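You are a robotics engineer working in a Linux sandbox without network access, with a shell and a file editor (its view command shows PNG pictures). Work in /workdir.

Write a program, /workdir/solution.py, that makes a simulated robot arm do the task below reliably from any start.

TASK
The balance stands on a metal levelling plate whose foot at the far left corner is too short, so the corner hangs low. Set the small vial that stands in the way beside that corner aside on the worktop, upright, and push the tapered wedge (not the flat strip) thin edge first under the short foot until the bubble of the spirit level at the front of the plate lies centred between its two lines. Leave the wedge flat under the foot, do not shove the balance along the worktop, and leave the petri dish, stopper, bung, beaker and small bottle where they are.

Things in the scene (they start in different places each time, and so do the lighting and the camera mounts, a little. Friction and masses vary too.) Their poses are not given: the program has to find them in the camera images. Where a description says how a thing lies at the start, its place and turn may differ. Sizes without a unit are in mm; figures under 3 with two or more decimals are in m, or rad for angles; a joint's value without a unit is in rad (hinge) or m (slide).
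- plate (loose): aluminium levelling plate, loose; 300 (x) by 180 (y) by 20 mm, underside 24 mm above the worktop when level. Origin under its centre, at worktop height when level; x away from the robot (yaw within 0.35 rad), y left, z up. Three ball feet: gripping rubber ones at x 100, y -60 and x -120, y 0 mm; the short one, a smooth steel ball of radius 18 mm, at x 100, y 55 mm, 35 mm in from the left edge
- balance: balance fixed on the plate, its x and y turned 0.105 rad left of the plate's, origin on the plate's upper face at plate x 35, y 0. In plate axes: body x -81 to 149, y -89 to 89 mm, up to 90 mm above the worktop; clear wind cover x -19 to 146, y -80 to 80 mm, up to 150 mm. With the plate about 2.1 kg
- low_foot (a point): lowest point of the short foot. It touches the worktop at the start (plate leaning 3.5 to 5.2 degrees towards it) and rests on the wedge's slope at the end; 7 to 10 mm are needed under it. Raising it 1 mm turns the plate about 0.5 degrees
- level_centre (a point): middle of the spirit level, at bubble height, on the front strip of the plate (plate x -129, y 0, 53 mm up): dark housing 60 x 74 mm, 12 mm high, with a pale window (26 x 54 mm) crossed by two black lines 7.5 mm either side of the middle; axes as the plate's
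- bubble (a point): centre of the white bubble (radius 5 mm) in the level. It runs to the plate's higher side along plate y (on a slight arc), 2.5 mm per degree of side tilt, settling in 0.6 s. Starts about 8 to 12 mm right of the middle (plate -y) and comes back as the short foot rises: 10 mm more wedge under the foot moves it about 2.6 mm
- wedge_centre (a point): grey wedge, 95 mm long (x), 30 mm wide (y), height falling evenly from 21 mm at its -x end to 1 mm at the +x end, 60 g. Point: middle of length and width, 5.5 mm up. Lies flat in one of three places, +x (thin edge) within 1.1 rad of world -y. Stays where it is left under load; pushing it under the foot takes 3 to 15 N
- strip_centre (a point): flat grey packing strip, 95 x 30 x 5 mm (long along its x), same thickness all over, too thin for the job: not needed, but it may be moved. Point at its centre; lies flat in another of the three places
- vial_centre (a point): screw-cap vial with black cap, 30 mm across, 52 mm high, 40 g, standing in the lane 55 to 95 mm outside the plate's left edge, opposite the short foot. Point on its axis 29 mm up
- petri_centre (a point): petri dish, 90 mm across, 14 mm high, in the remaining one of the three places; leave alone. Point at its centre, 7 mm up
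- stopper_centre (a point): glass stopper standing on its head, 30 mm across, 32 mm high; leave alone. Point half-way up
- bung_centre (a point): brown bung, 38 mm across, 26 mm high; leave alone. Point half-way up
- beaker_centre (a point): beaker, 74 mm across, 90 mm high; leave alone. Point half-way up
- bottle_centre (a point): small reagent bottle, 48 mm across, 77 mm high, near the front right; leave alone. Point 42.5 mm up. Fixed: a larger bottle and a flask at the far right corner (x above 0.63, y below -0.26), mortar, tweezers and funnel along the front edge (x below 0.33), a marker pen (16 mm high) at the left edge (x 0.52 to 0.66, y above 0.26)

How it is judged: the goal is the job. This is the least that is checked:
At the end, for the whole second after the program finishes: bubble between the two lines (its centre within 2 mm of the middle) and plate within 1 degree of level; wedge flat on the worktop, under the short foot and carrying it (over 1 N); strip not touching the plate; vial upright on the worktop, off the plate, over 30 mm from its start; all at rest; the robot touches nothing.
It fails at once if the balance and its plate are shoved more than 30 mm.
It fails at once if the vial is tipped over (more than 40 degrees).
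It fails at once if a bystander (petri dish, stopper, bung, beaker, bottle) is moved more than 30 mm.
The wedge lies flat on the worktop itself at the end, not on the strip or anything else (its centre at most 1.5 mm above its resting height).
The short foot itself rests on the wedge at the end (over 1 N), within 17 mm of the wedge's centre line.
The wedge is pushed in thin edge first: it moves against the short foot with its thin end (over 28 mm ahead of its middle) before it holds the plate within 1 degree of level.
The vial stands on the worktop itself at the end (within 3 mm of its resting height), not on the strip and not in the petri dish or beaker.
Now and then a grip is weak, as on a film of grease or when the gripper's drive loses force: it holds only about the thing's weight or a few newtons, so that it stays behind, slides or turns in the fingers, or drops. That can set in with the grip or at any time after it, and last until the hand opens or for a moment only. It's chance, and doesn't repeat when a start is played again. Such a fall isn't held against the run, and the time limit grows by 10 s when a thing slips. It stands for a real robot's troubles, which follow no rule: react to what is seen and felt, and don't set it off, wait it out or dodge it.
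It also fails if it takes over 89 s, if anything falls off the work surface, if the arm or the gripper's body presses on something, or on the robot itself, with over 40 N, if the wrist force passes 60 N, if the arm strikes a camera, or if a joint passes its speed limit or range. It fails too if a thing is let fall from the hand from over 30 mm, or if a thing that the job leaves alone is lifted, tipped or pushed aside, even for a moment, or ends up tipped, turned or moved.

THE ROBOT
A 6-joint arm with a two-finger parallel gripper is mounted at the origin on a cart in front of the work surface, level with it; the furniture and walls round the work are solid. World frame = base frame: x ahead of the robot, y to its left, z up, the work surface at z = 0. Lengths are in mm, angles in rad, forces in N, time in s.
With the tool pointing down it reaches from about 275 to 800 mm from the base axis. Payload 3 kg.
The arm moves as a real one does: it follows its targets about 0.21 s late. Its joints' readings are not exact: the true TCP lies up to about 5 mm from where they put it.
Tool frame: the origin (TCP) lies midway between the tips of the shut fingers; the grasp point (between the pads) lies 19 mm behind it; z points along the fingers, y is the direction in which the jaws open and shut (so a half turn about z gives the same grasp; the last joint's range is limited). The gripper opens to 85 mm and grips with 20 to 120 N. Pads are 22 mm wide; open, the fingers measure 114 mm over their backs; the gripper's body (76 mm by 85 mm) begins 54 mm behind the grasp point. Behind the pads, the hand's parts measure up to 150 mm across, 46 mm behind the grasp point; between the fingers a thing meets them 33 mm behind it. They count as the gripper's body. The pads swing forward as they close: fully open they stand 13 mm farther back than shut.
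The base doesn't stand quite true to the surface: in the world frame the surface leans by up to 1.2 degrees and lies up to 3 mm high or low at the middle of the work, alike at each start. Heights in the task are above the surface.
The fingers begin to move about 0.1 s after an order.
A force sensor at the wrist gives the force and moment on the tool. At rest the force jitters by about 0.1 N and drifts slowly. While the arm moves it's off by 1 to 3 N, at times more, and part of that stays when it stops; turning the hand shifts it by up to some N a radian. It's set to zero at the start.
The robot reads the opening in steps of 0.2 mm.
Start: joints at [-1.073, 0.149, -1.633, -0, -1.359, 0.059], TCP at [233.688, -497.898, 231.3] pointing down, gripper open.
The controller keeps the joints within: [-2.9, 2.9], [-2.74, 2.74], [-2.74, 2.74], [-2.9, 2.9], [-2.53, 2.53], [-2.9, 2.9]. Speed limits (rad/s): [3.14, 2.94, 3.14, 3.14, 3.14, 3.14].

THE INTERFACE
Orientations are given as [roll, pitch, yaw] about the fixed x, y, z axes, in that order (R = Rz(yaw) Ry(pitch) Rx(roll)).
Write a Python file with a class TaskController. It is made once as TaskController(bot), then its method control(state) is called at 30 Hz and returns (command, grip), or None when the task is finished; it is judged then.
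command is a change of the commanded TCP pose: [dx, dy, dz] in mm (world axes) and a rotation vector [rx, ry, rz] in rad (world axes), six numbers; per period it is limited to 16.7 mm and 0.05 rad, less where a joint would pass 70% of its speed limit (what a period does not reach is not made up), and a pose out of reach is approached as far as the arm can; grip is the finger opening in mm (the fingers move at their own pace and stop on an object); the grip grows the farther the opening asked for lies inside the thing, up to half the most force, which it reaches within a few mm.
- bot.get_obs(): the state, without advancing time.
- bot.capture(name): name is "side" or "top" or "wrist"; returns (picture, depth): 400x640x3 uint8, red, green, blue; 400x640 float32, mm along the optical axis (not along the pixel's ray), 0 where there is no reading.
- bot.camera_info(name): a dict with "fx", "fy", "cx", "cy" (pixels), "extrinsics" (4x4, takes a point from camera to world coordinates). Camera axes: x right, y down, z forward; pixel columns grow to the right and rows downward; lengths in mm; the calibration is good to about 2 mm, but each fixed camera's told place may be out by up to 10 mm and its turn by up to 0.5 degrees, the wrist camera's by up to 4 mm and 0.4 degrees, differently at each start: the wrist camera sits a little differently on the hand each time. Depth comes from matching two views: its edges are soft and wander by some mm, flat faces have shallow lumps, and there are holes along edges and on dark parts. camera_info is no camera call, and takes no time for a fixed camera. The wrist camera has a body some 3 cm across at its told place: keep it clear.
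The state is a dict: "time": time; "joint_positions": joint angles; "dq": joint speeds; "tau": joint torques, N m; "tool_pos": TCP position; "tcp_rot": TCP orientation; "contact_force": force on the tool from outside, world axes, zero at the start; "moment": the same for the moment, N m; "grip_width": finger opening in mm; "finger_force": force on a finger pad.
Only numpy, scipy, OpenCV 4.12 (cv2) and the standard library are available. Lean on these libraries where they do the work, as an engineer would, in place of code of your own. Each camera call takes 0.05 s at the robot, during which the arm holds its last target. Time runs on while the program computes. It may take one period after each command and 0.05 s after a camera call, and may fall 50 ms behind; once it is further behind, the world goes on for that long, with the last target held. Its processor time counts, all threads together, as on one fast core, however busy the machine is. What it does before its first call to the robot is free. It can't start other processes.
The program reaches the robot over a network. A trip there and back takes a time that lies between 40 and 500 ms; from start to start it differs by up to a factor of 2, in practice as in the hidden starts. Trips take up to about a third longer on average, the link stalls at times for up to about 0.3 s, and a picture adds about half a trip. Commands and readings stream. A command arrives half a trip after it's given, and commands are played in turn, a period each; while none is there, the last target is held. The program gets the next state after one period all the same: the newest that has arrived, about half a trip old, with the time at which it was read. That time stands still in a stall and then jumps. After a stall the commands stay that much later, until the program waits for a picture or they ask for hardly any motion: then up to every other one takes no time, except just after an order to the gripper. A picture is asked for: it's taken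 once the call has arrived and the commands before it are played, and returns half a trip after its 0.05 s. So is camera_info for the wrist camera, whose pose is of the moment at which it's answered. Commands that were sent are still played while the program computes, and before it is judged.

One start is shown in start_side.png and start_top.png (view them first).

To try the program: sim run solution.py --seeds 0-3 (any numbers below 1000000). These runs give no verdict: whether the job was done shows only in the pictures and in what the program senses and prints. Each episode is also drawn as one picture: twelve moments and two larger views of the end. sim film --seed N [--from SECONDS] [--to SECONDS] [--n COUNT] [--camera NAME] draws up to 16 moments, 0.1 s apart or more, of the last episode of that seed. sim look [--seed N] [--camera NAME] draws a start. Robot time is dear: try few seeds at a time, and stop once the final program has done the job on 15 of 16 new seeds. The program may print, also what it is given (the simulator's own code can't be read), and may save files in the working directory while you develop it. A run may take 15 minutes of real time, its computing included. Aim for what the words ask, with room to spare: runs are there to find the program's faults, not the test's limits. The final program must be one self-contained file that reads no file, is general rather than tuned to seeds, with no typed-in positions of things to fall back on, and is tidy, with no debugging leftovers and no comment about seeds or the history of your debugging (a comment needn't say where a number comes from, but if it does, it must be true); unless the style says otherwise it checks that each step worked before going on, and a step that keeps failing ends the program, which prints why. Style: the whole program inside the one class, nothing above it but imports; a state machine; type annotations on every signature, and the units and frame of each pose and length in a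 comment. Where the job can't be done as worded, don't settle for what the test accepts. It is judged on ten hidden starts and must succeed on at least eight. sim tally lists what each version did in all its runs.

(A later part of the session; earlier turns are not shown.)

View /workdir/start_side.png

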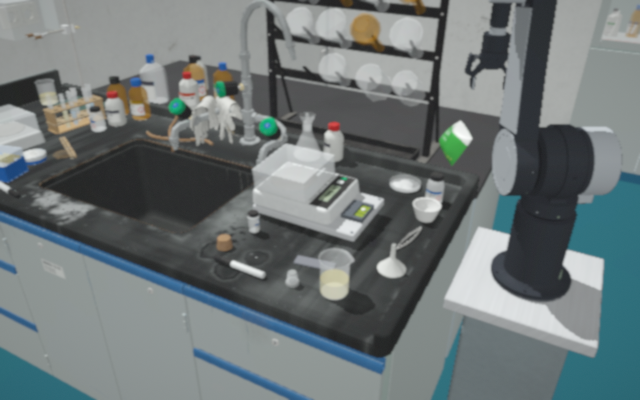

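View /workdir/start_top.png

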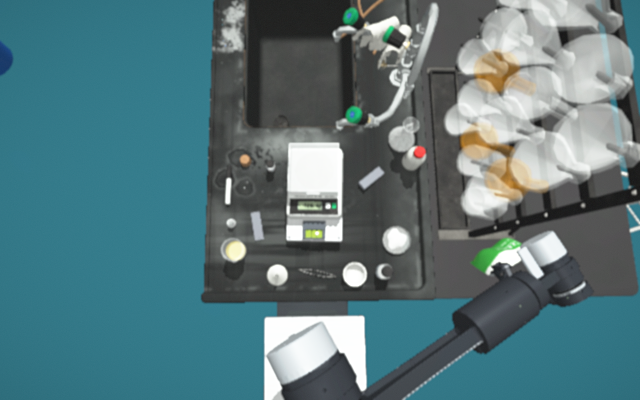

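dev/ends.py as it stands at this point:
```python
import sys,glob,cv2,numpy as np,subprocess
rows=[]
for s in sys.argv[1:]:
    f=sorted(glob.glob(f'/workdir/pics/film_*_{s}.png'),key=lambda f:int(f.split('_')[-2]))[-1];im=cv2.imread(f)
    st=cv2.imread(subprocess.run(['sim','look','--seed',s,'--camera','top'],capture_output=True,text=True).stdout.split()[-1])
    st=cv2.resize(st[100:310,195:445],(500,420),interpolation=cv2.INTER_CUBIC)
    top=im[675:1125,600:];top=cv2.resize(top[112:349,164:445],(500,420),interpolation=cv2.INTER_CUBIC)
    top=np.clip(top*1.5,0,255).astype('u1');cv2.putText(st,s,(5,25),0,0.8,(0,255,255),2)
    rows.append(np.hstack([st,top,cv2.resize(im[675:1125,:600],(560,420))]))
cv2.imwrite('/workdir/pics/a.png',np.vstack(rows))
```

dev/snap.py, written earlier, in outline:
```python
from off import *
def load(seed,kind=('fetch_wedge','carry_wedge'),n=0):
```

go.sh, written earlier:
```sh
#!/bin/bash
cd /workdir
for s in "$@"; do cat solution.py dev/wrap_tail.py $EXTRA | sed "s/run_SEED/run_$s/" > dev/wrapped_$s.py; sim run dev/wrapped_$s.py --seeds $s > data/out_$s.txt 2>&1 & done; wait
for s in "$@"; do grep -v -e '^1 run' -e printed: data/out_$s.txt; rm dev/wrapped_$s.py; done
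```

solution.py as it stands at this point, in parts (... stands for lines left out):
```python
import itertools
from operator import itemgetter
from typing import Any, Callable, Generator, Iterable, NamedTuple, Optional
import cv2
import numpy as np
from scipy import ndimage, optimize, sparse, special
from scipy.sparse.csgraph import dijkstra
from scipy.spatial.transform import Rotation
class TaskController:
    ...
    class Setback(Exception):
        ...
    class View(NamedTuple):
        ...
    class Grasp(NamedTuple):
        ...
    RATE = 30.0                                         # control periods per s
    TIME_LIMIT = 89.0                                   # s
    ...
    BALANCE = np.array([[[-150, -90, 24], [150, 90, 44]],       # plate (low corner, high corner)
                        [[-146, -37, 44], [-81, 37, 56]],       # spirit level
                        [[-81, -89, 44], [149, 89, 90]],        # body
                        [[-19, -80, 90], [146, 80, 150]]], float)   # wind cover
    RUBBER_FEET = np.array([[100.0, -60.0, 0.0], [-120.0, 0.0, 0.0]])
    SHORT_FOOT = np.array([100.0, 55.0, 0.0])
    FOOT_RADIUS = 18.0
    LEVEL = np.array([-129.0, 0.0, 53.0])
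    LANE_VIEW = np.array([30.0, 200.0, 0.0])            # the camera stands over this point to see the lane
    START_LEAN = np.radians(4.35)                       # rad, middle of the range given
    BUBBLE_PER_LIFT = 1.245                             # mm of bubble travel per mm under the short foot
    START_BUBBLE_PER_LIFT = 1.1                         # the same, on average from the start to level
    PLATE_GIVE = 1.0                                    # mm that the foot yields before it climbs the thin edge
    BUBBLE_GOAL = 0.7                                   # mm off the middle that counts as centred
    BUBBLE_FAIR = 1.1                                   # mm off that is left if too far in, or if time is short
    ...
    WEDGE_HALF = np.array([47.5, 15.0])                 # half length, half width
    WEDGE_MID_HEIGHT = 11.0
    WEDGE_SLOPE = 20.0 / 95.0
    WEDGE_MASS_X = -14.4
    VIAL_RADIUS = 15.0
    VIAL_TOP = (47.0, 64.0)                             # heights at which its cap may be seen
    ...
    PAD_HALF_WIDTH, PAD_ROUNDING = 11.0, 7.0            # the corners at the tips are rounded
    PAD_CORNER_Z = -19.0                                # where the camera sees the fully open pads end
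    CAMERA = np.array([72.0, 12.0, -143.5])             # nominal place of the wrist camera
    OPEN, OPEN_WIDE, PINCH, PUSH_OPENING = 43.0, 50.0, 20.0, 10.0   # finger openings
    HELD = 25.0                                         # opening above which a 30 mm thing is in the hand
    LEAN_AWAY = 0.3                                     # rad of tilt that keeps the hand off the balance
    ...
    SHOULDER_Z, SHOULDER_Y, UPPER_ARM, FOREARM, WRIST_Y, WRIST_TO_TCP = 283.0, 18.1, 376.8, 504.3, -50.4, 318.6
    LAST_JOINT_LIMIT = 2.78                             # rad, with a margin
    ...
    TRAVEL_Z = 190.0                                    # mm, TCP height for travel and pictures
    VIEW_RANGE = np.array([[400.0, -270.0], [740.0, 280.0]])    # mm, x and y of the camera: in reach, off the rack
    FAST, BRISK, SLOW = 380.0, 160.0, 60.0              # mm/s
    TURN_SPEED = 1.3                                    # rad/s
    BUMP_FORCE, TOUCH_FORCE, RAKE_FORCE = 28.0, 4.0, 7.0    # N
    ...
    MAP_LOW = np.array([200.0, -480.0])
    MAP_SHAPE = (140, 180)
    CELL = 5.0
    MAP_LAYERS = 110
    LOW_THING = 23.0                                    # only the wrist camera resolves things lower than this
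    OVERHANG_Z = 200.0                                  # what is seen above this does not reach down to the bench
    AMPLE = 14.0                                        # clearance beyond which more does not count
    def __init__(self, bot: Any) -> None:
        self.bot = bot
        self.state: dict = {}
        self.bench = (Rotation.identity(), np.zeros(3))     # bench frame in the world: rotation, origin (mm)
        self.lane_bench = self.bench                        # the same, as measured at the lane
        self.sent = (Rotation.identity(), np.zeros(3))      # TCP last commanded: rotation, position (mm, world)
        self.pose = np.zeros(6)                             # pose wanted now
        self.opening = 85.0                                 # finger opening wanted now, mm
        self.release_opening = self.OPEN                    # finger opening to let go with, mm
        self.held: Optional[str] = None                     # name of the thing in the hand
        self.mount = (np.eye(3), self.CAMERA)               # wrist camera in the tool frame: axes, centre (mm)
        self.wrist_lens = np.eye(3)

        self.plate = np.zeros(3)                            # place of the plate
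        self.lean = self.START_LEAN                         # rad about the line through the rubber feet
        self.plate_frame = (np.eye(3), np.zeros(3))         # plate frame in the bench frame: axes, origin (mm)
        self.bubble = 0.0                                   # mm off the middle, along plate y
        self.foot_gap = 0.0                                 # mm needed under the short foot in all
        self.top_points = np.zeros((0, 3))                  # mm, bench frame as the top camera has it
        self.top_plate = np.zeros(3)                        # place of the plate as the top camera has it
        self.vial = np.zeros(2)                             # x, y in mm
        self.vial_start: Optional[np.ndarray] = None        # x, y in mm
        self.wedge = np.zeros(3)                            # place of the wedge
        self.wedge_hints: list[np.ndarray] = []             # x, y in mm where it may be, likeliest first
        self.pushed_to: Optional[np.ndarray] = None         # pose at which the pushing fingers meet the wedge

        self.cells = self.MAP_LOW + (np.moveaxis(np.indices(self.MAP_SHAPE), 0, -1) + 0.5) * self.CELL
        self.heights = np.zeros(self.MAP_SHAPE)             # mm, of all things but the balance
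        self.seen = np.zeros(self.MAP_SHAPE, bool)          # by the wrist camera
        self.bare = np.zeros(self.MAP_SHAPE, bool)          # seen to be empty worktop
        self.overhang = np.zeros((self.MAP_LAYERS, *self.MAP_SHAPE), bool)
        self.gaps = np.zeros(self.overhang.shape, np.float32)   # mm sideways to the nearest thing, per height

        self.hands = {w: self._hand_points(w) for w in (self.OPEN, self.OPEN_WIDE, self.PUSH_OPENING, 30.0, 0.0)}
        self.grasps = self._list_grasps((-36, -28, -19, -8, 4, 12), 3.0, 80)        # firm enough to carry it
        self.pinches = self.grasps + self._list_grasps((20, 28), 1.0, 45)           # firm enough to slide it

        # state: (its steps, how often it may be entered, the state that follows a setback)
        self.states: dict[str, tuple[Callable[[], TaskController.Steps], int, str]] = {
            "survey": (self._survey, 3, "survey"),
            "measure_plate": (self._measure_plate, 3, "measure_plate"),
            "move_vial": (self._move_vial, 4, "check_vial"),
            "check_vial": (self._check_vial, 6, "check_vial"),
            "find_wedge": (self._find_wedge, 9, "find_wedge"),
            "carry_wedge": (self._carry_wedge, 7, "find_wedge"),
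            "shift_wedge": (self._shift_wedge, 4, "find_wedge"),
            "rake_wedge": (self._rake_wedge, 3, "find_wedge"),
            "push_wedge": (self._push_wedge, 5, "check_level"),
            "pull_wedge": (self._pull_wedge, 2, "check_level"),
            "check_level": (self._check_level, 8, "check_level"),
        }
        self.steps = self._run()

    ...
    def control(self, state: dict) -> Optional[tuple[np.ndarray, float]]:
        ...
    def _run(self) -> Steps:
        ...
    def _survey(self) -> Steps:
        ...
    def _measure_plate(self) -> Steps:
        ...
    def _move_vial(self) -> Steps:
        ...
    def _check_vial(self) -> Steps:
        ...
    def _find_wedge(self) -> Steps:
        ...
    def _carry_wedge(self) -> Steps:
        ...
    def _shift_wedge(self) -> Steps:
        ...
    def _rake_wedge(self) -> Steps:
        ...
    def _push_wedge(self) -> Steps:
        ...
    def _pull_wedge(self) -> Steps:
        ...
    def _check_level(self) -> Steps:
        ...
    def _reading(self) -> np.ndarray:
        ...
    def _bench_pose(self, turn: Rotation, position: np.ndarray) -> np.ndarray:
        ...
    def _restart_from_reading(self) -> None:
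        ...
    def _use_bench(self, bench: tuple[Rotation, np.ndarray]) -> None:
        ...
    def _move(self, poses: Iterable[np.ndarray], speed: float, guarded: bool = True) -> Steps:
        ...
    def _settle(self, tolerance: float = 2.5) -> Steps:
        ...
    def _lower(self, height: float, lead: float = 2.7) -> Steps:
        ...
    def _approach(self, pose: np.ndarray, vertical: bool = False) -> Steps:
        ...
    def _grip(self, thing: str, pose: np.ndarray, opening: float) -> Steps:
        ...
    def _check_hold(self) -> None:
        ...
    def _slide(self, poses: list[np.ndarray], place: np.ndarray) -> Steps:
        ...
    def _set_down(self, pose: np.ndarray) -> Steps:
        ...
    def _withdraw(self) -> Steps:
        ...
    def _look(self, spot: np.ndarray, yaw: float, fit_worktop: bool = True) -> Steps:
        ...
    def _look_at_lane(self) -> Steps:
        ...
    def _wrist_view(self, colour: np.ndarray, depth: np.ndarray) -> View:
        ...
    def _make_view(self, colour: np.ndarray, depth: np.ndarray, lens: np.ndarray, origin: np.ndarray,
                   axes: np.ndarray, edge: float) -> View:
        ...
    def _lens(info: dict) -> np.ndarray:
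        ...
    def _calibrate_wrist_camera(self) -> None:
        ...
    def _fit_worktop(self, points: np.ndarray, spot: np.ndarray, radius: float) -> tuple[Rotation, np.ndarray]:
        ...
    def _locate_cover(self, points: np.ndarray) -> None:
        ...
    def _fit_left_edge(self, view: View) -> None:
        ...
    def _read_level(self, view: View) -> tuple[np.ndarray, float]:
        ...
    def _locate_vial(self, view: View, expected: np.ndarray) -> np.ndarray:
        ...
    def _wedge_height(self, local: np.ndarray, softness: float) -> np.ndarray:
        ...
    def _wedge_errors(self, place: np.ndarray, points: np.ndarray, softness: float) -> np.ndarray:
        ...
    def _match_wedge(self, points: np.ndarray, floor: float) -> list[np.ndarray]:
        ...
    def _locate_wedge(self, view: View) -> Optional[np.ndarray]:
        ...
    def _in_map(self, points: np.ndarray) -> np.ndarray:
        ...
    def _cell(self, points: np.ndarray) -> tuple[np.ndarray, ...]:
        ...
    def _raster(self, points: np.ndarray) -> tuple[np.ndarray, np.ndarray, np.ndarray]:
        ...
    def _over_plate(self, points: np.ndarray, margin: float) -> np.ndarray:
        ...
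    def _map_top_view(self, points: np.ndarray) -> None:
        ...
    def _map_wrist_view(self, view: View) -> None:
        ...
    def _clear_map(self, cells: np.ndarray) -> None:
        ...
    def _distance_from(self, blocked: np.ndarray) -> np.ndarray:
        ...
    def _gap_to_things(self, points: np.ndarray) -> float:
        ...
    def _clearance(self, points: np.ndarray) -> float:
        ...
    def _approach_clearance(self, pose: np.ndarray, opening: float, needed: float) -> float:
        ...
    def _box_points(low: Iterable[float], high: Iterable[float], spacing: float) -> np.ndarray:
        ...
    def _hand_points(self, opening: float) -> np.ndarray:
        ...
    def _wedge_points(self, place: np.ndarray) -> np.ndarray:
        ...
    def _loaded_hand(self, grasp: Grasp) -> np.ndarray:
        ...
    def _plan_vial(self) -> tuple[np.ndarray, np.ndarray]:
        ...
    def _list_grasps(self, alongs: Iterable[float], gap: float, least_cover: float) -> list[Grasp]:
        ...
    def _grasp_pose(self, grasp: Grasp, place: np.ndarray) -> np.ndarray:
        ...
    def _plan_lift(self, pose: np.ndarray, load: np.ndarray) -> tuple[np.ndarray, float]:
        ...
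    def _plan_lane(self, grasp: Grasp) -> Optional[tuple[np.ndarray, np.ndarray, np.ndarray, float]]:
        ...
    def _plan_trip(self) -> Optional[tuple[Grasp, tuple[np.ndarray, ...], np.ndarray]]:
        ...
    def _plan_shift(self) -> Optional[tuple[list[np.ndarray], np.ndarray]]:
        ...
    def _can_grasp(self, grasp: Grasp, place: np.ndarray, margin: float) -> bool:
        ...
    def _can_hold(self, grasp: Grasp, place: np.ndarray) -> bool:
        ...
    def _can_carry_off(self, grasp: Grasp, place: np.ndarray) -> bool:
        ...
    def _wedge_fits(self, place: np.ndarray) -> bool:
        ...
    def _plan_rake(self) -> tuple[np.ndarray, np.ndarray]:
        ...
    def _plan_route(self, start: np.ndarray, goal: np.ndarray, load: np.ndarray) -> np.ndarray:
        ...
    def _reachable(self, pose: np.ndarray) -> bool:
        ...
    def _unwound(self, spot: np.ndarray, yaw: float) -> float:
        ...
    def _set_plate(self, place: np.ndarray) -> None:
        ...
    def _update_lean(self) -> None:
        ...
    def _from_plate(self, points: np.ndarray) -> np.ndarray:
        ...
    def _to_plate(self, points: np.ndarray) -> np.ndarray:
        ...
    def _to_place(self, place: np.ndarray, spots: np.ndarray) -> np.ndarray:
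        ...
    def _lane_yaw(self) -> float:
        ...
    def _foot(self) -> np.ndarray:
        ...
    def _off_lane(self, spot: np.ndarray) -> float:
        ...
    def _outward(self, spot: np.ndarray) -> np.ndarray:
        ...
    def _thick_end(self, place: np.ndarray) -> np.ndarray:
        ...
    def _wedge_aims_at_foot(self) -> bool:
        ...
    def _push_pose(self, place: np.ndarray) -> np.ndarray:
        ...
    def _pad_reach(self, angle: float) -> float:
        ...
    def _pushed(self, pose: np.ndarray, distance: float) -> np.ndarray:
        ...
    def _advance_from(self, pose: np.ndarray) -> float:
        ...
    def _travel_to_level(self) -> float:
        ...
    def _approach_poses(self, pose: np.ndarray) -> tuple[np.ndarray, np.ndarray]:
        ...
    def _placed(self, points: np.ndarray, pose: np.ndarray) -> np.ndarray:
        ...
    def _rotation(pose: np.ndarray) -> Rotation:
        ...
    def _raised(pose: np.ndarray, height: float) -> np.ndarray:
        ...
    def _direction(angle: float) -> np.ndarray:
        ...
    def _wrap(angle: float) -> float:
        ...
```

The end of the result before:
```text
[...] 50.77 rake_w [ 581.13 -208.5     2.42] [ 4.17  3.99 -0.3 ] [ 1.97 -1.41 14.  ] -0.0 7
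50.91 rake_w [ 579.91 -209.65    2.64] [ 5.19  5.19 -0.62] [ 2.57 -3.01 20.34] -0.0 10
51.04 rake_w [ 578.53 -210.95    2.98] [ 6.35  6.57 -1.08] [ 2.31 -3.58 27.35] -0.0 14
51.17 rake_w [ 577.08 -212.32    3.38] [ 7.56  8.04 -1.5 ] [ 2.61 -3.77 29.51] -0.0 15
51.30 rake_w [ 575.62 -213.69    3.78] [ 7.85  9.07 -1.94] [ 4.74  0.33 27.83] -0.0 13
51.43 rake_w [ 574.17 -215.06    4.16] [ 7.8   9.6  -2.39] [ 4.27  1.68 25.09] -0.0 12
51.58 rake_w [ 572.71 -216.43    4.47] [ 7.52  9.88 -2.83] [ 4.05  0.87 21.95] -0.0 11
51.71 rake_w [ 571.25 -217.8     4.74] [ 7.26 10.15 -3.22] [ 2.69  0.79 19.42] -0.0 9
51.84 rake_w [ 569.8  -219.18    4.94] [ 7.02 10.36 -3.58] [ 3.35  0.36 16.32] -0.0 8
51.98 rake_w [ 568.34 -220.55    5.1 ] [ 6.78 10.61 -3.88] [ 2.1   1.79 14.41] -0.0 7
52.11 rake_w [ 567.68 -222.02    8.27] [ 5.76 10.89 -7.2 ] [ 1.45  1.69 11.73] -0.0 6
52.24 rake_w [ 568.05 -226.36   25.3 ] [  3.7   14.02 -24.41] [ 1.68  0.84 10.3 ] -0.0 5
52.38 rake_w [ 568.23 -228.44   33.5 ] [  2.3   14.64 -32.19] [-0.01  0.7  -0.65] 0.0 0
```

```bash
cd /workdir; sed -i 's/self._list_grasps((20, 28), 1.0, 45)           # firm/self._list_grasps((20, 28), 0.5, 55)           # firm/' solution.py; grep -n "_list_grasps" solution.py; awk 'length>120' solution.py; grep -n -i -e skew -e seed -e lambda solution.py; python3 -m pyflakes solution.py 2>&1 | head; python3 - <<'E'
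import ast
t=ast.parse(open('solution.py').read())
print([type(n).__name__ for n in t.body])
for f in ast.walk(t):
    if isinstance(f,ast.FunctionDef):
        assert f.returns is not None,f.name
        assert all(a.annotation or a.arg=='self' for a in f.args.args),f.name
src=open('solution.py').read()
print([f.name for f in ast.walk(t) if isinstance(f,ast.FunctionDef) and src.count(f.name)<2])
E
run(){ for s in "$@"; do sim run solution.py --seeds $s > data/f_$s.txt 2>&1 & done; wait; for s in "$@"; do grep -v -e '^1 run' -e printed: -e drawn data/f_$s.txt; done; }; run 300 301 302 303; sim tally | tail -1; python3 dev/ends.py 300 301 302 303
```

View /workdir/pics/a.png

```text
142:        self.grasps = self._list_grasps((-36, -28, -19, -8, 4, 12), 3.0, 80)        # firm enough to carry it
143:        self.pinches = self.grasps + self._list_grasps((20, 28), 0.5, 55)           # firm enough to slide it
889:    def _list_grasps(self, alongs: Iterable[float], gap: float, least_cover: float) -> list[Grasp]:
1178:        skew = self._wrap(self.wedge[2] + np.pi - self._lane_yaw())
1179:        return 0 < ahead < 190 and abs(aside) < max(6.0, 0.08 * ahead) and abs(skew) < 0.2
['Import', 'ImportFrom', 'ImportFrom', 'Import', 'Import', 'ImportFrom', 'ImportFrom', 'ImportFrom', 'ClassDef']
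['__init__']
seed 300: ran (45.07 s, 1.14 s of it while the program computed)
  peaks (forces smoothed over 0.04 s; joint_speed as a share of its limit): {'wrist_N': 21.51, 'joint_speed': 0.38}
    done at 43.7 s: the bubble is -0.18 mm off the middle
seed 301: ran (53.63 s, 1.62 s of it while the program computed)
  peaks (forces smoothed over 0.04 s; joint_speed as a share of its limit): {'wrist_N': 17.55, 'joint_speed': 0.41}
    done at 52.3 s: the bubble is -0.08 mm off the middle
seed 302: ran (57.47 s, 1.92 s of it while the program computed)
  peaks (forces smoothed over 0.04 s; joint_speed as a share of its limit): {'wrist_N': 30.76, 'joint_speed': 0.41}
    done at 56.1 s: the bubble is +0.12 mm off the middle
seed 303: ran (37.28 s, 1.39 s of it while the program computed)
  peaks (forces smoothed over 0.04 s; joint_speed as a share of its limit): {'wrist_N': 22.61, 'joint_speed': 0.4}
    done at 35.9 s: the bubble is -0.42 mm off the middle
version 46, solution.py as it stands: 4 runs, on seeds 300-303; peak wrist force 31 N, highest fall 0 mm, largest shift of a thing to be left alone 11 mm
```

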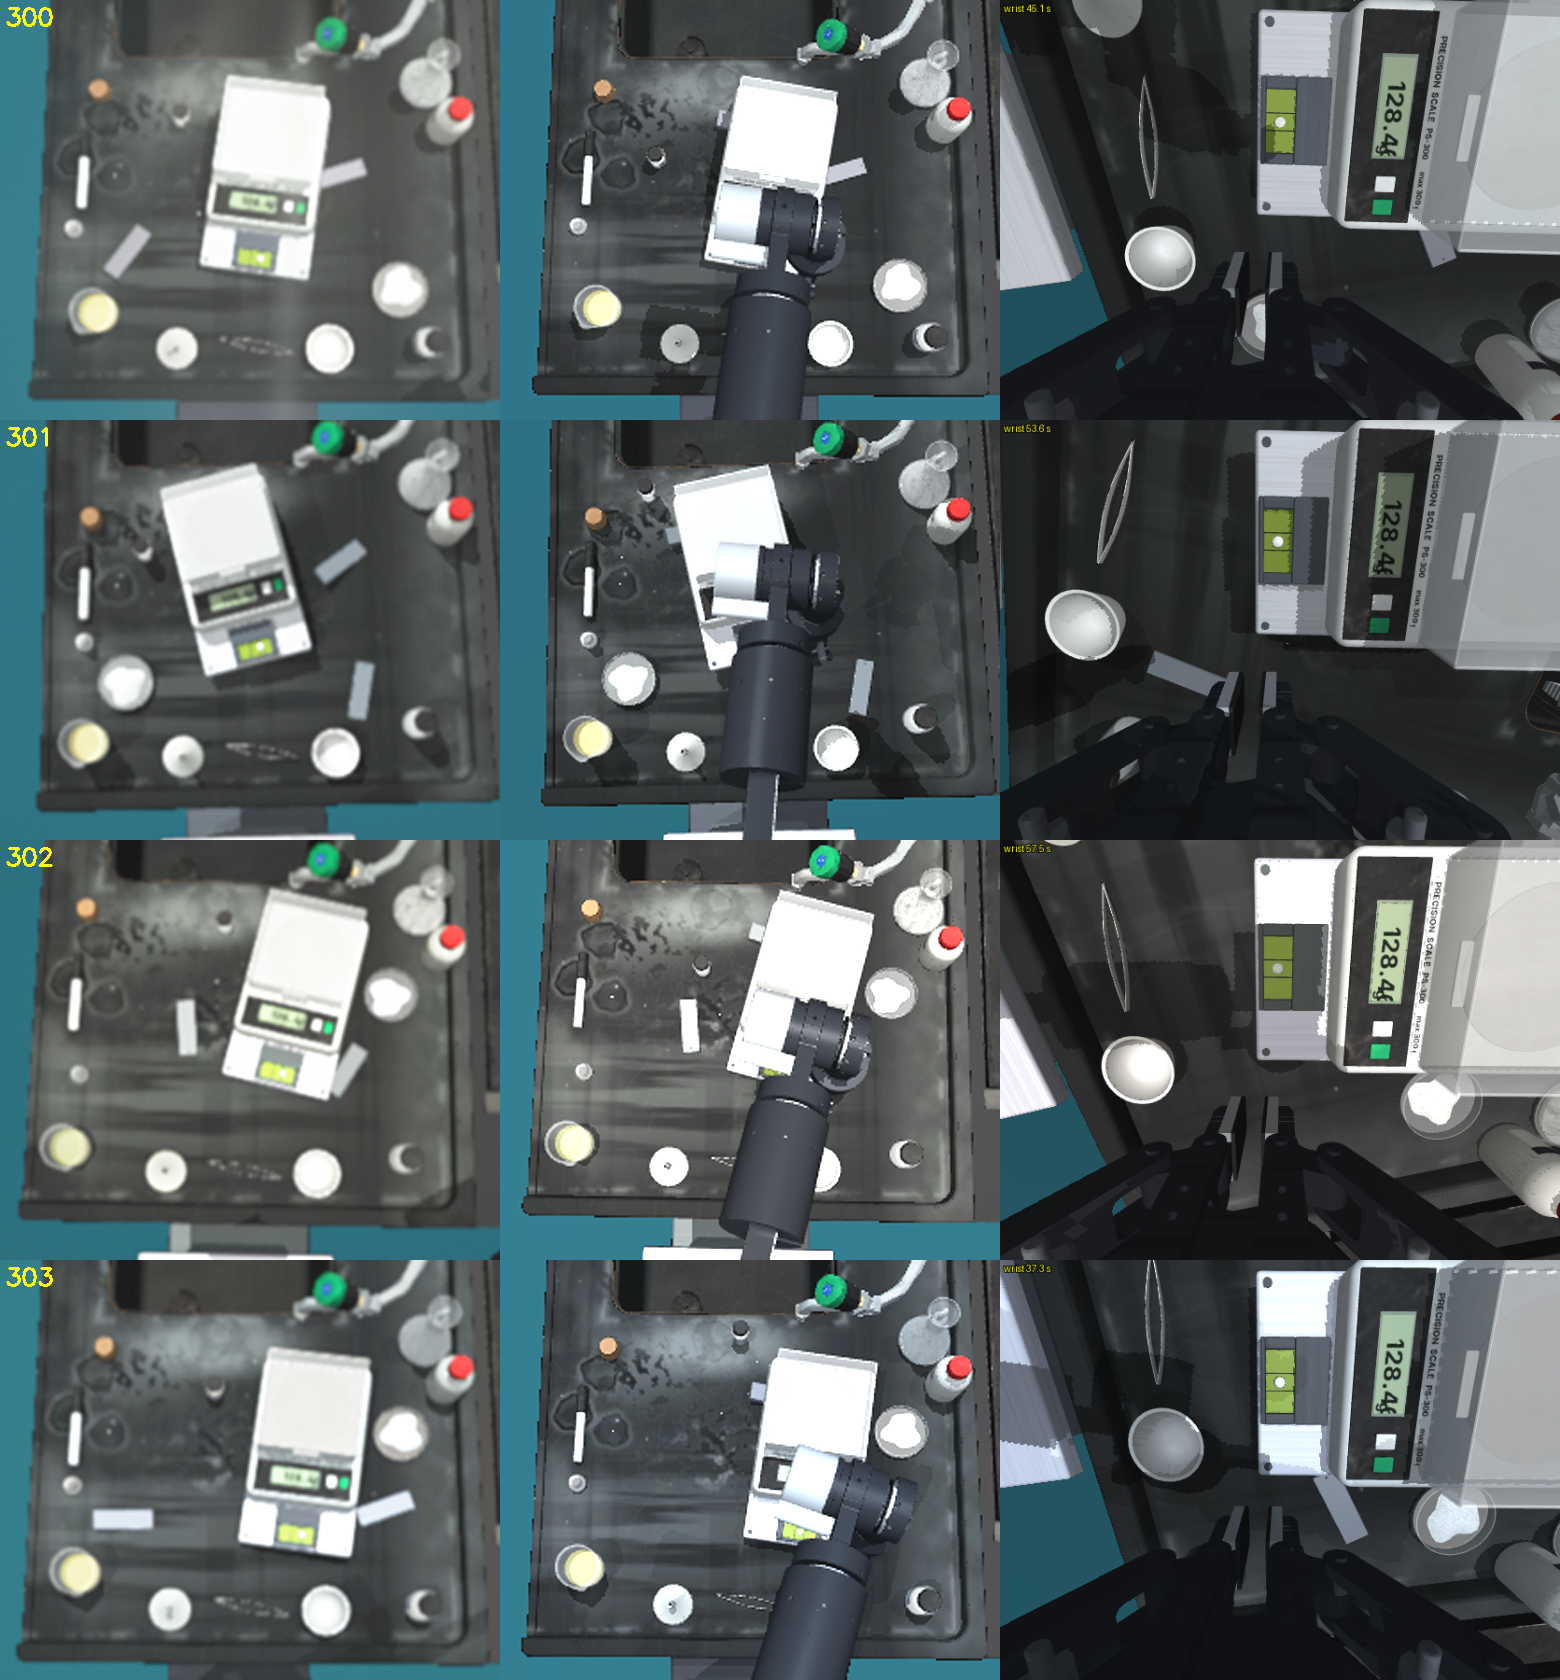

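```bash
cd /workdir; run(){ for s in "$@"; do sim run solution.py --seeds $s > data/f_$s.txt 2>&1 & done; wait; for s in "$@"; do grep -v -e '^1 run' -e printed: -e drawn data/f_$s.txt; done; }; run 304 305 306 307; sim tally | tail -1; python3 dev/ends.py 304 305 306 307
```

View /workdir/pics/a.png

```text
seed 304: ran (51.5 s, 1.72 s of it while the program computed)
  peaks (forces smoothed over 0.04 s; joint_speed as a share of its limit): {'wrist_N': 18.74, 'joint_speed': 0.43}
    done at 50.1 s: the bubble is -0.05 mm off the middle
seed 305: ran (38.15 s, 1.21 s of it while the program computed)
  peaks (forces smoothed over 0.04 s; joint_speed as a share of its limit): {'wrist_N': 21.81, 'joint_speed': 0.44}
    done at 36.8 s: the bubble is +0.21 mm off the middle
seed 306: ran (50.1 s, 1.27 s of it while the program computed)
  peaks (forces smoothed over 0.04 s; joint_speed as a share of its limit): {'wrist_N': 15.58, 'joint_speed': 0.38}
    done at 48.8 s: the bubble is -0.04 mm off the middle
seed 307: ran (51.24 s, 3.3 s of it while the program computed)
  peaks (forces smoothed over 0.04 s; joint_speed as a share of its limit): {'wrist_N': 24.99, 'joint_speed': 0.43}
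    giving up: rake_wedge has not worked in 3 tries
version 46, solution.py as it stands: 8 runs, on seeds 300-307; peak wrist force 31 N, highest fall 0 mm, largest shift of a thing to be left alone 11 mm
```

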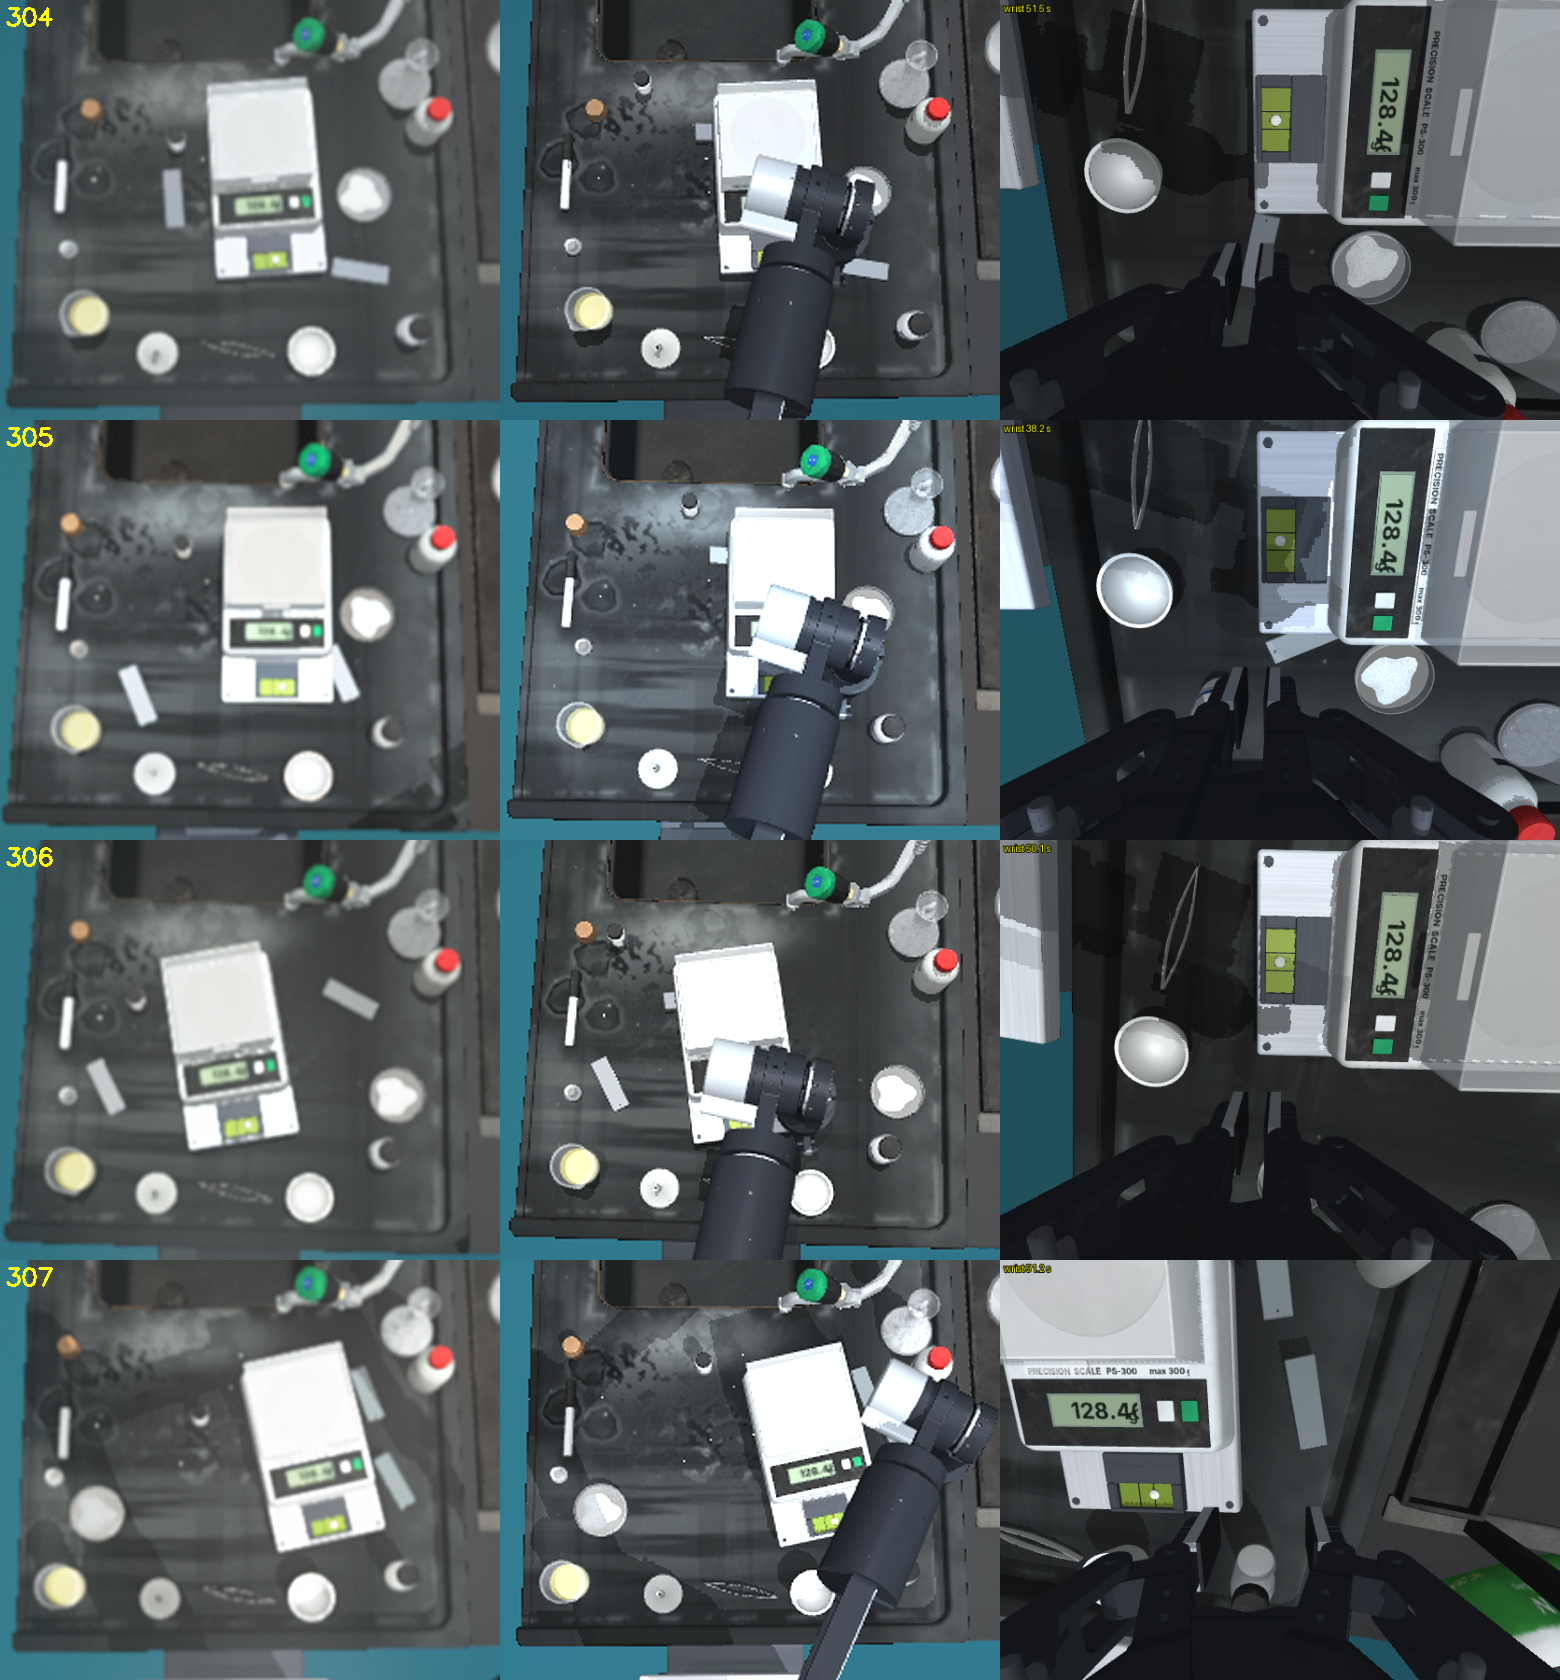

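```bash
cd /workdir; cp solution.py dev/solution_v46.py; dev/go.sh 307 | grep -v -e mount -e "vial" -e drawn; cd dev; python3 snap.py 307:0 307:1; cat > g307.py <<'E'
from snap import *
for n in (1,2):
  c,_=load('307',n=n);print(c._to_place(c.plate,c.wedge[:2]),c._wrap(c.wedge[2]-c.plate[2]))
  for g in c.pinches:
    p=c._grasp_pose(g,c.wedge);P=c._placed(c.hands[c.OPEN],p)
    a=c._approach_clearance(p,c.OPEN,-99)
    if c._clearance(P)>-3:print(np.array(g),'appr %.1f'%a,'at %.1f things %.1f'%(c._clearance(P),c._gap_to_things(P)),c._reachable(p),p[3].round(2))
E
python3 g307.py
```

View /workdir/pics/a.png

```text
seed 307: ran (50.21 s, 2.62 s of it while the program computed)
  peaks (forces smoothed over 0.04 s; joint_speed as a share of its limit): {'wrist_N': 24.72, 'joint_speed': 0.43}
    [0.0] survey
    [0.0] measure_plate
       grip [589.24  43.55  17.     1.54   0.3    0.  ]
       lower to 17.0: False at 19.4 0.4s [-0.93 -4.18  0.39]
       width 27.7 59.5
       lower to 18.0: False at 20.5 0.7s [-1.11 -4.16  0.18]
    [14.7] find_wedge
       wedge [ -72.94 -128.65] heading -2.812
    [16.9] carry_wedge
    [16.9] shift_wedge
    [16.9] rake_wedge
       rake (array([ 506.64, -262.55,   19.82,   -1.37,    0.  ,    0.  ]), array([ 20.57, -24.52]))
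       lower to 14.8: True at 19.5 1.6s [0.05 1.01 4.49]
    [26.0] find_wedge
       wedge [ -57.59 -144.65] heading -2.930
    [28.3] carry_wedge
    [28.3] shift_wedge
    [28.3] rake_wedge
       rake (array([ 518.35, -274.75,   18.48,   -1.37,    0.  ,    0.  ]), array([ 10.28, -12.26]))
       lower to 13.5: True at 18.3 1.4s [-0.18  1.11  4.5 ]
    [36.2] find_wedge
       wedge [ -48.42 -151.3 ] heading -2.942
    [38.5] carry_wedge
    [38.5] shift_wedge
    [38.5] rake_wedge
       rake (array([ 528.86, -279.75,   18.48,   -1.37,    0.  ,    0.  ]), array([ 5.14, -6.13]))
       lower to 13.5: True at 18.2 1.6s [-0.07  0.9   4.02]
    [46.0] find_wedge
       wedge [ -44.6  -153.84] heading -2.957
    [48.3] carry_wedge
    [48.3] shift_wedge
    giving up: rake_wedge has not worked in 3 tries
307:0 rake (array([ 506.64, -262.55,   19.82,   -1.37,    0.  ,    0.  ]), array([ 20.57, -24.52])) 7.5177169854055705
0.9208776860000001
307:1 rake (array([ 518.35, -274.75,   18.48,   -1.37,    0.  ,    0.  ]), array([ 10.28, -12.26])) 9.0
0.8723560290000001
[ -57.59 -144.65] -2.930006652896452
[  2.46 -19.     5.44   3.14  -0.45] appr -5.0 at -2.5 things 5.0 True 0.41
[ 2.78 -8.    4.49  3.14 -0.3 ] appr -5.0 at -2.3 things 2.0 True 0.41
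[  3.46 -19.     5.44   0.     0.45] appr -5.0 at -2.5 things 5.0 True -2.73
[ 3.59 -8.    5.44  3.14 -0.45] appr -5.0 at -0.2 things 0.0 True 0.41
[ 3.62  4.    3.68  3.14 -0.15] appr -2.0 at -2.0 things 0.0 True 0.41
[ 3.78 -8.    4.49  0.    0.3 ] appr -5.0 at -2.3 things 2.0 True -2.73
[ 3.94 12.    3.    3.14  0.  ] appr -2.6 at -2.6 things 15.0 True 0.41
[ 4.49  4.    4.49  3.14 -0.3 ] appr -5.0 at 0.0 things 0.0 True 0.41
[ 4.59 -8.    5.44  0.    0.45] appr -5.0 at -0.2 things 0.0 True -2.73
[4.62 4.   3.68 0.   0.15] appr -2.0 at -2.0 things 0.0 True -2.73
[ 4.85 12.    3.68  3.14 -0.15] appr -5.0 at -0.4 things 0.0 True 0.41
[ 4.94 12.    3.    0.    0.  ] appr -2.6 at -2.6 things 15.0 True -2.73
[5.49 4.   4.49 0.   0.3 ] appr -5.0 at 0.0 things 0.0 True -2.73
[ 5.85 12.    3.68  0.    0.15] appr -5.0 at -0.4 things 0.0 True -2.73
[ 5.87 12.    4.49  3.14 -0.3 ] appr -5.0 at 0.0 things 0.0 True 0.41
[ 6.87 12.    4.49  0.    0.3 ] appr -5.0 at 0.0 things 0.0 True -2.73
[ 4.86 20.    0.5   3.14  0.  ] appr -1.1 at -1.1 things 0.0 True 0.41
[ 5.72 20.    1.18  3.14 -0.15] appr -5.0 at 0.0 things 0.0 True 0.41
[ 5.86 20.    0.5   0.    0.  ] appr -1.1 at -1.1 things 0.0 True -2.73
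[ 6.5  28.    1.18  3.14  0.15] appr -1.6 at -1.6 things 2.0 True 0.41
[ 6.72 20.    1.18  0.    0.15] appr -5.0 at 0.0 things 0.0 True -2.73
[ 7.5  28.    1.18  0.   -0.15] appr -1.6 at -1.6 things 2.0 True -2.73
[ -48.42 -151.3 ] -2.9421562491957594
[  1.04 -19.     3.     3.14   0.  ] appr -2.2 at -2.2 things 10.0 True 0.4
[ 1.16 -8.    3.    3.14  0.  ] appr -0.0 at -0.0 things 9.0 True 0.4
[  1.5  -19.     3.68   3.14  -0.15] appr -0.0 at -0.0 things 10.0 True 0.4
[ 1.59 -8.    3.68  3.14  0.15] appr -2.1 at -2.1 things 11.0 True 0.4
[ 1.97 -8.    3.68  3.14 -0.15] appr 0.0 at 2.1 things 5.0 True 0.4
[  1.98 -19.     4.49   3.14  -0.3 ] appr -5.0 at 0.0 things 0.0 True 0.4
[  2.04 -19.     3.     0.     0.  ] appr -2.2 at -2.2 things 10.0 True -2.74
[ 2.16 -8.    3.    0.    0.  ] appr -0.0 at -0.0 things 9.0 True -2.74
[  2.46 -19.     5.44   3.14  -0.45] appr -5.0 at 2.0 things 2.0 True 0.4
[  2.5  -19.     3.68   0.     0.15] appr -0.0 at -0.0 things 10.0 True -2.74
[  2.55 -28.     3.68   3.14  -0.15] appr -1.8 at -1.8 things 10.0 True 0.4
[ 2.59 -8.    3.68  0.   -0.15] appr -2.1 at -2.1 things 11.0 True -2.74
[ 2.78 -8.    4.49  3.14 -0.3 ] appr -5.0 at 0.0 things 0.0 True 0.4
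[2.79 4.   3.   3.14 0.  ] appr 2.3 at 2.3 things 5.0 True 0.4
[ 2.97 -8.    3.68  0.    0.15] appr 0.0 at 2.1 things 5.0 True -2.74
[  2.98 -19.     4.49   0.     0.3 ] appr -5.0 at 0.0 things 0.0 True -2.74
[  3.01 -28.     4.49   3.14  -0.3 ] appr -5.0 at 0.3 things 5.0 True 0.4
[3.23 4.   3.68 3.14 0.15] appr 0.3 at 0.3 things 10.0 True 0.4
[  3.46 -19.     5.44   0.     0.45] appr -5.0 at 2.0 things 2.0 True -2.74
[  3.48 -28.     5.44   3.14  -0.45] appr -5.0 at 2.3 things 5.0 True 0.4
[  3.55 -28.     3.68   0.     0.15] appr -1.8 at -1.8 things 10.0 True -2.74
[ 3.62  4.    3.68  3.14 -0.15] appr -5.0 at 0.0 things 0.0 True 0.4
[3.64 4.   4.49 3.14 0.3 ] appr -1.8 at -1.8 things 15.0 True 0.4
[ 3.78 -8.    4.49  0.    0.3 ] appr -5.0 at 0.0 things 0.0 True -2.74
[3.79 4.   3.   0.   0.  ] appr 2.3 at 2.3 things 5.0 True -2.74
[  3.94 -36.     4.49   3.14  -0.3 ] appr -1.3 at -1.3 things 6.0 True 0.4
[ 3.94 12.    3.    3.14  0.  ] appr 3.9 at 3.9 things 6.0 True 0.4
[  4.01 -28.     4.49   0.     0.3 ] appr -5.0 at 0.3 things 5.0 True -2.74
[ 4.23  4.    3.68  0.   -0.15] appr 0.3 at 0.3 things 10.0 True -2.74
[ 4.37 12.    3.68  3.14  0.15] appr 1.8 at 1.8 things 5.0 True 0.4
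[  4.39 -36.     5.44   3.14  -0.45] appr -5.0 at 0.7 things 6.0 True 0.4
[  4.48 -28.     5.44   0.     0.45] appr -5.0 at 2.3 things 5.0 True -2.74
[4.62 4.   3.68 0.   0.15] appr -5.0 at 0.0 things 0.0 True -2.74
[ 4.64  4.    4.49  0.   -0.3 ] appr -1.8 at -1.8 things 15.0 True -2.74
[ 4.8  12.    4.49  3.14  0.3 ] appr -0.2 at -0.2 things 11.0 True 0.4
[  4.94 -36.     4.49   0.     0.3 ] appr -1.3 at -1.3 things 6.0 True -2.74
[ 4.94 12.    3.    0.    0.  ] appr 3.9 at 3.9 things 6.0 True -2.74
[ 5.26 12.    5.44  3.14  0.45] appr -3.0 at -2.7 things 10.0 True 0.4
[ 5.37 12.    3.68  0.   -0.15] appr 1.8 at 1.8 things 5.0 True -2.74
[  5.39 -36.     5.44   0.     0.45] appr -5.0 at 0.7 things 6.0 True -2.74
[ 5.8  12.    4.49  0.   -0.3 ] appr -0.2 at -0.2 things 11.0 True -2.74
[ 6.26 12.    5.44  0.   -0.45] appr -3.0 at -2.7 things 10.0 True -2.74
[ 5.29 20.    1.18  3.14  0.15] appr 3.3 at 3.3 things 5.0 True 0.4
[ 5.71 20.    1.99  3.14  0.3 ] appr 1.2 at 1.2 things 5.0 True 0.4
[ 6.15 20.    2.94  3.14  0.45] appr -1.8 at -1.8 things 10.0 True 0.4
[ 6.29 20.    1.18  0.   -0.15] appr 3.3 at 3.3 things 5.0 True -2.74
[ 6.5  28.    1.18  3.14  0.15] appr 0.0 at 0.0 things 0.0 True 0.4
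[ 6.71 20.    1.99  0.   -0.3 ] appr 1.2 at 1.2 things 5.0 True -2.74
[ 6.96 28.    1.99  3.14  0.3 ] appr 2.8 at 2.8 things 5.0 True 0.4
[ 7.15 20.    2.94  0.   -0.45] appr -1.8 at -1.8 things 10.0 True -2.74
[ 7.44 28.    2.94  3.14  0.45] appr -0.2 at -0.2 things 5.0 True 0.4
[ 7.5  28.    1.18  0.   -0.15] appr 0.0 at 0.0 things 0.0 True -2.74
[ 7.96 28.    1.99  0.   -0.3 ] appr 2.8 at 2.8 things 5.0 True -2.74
[ 8.44 28.    2.94  0.   -0.45] appr -0.2 at -0.2 things 5.0 True -2.74
```

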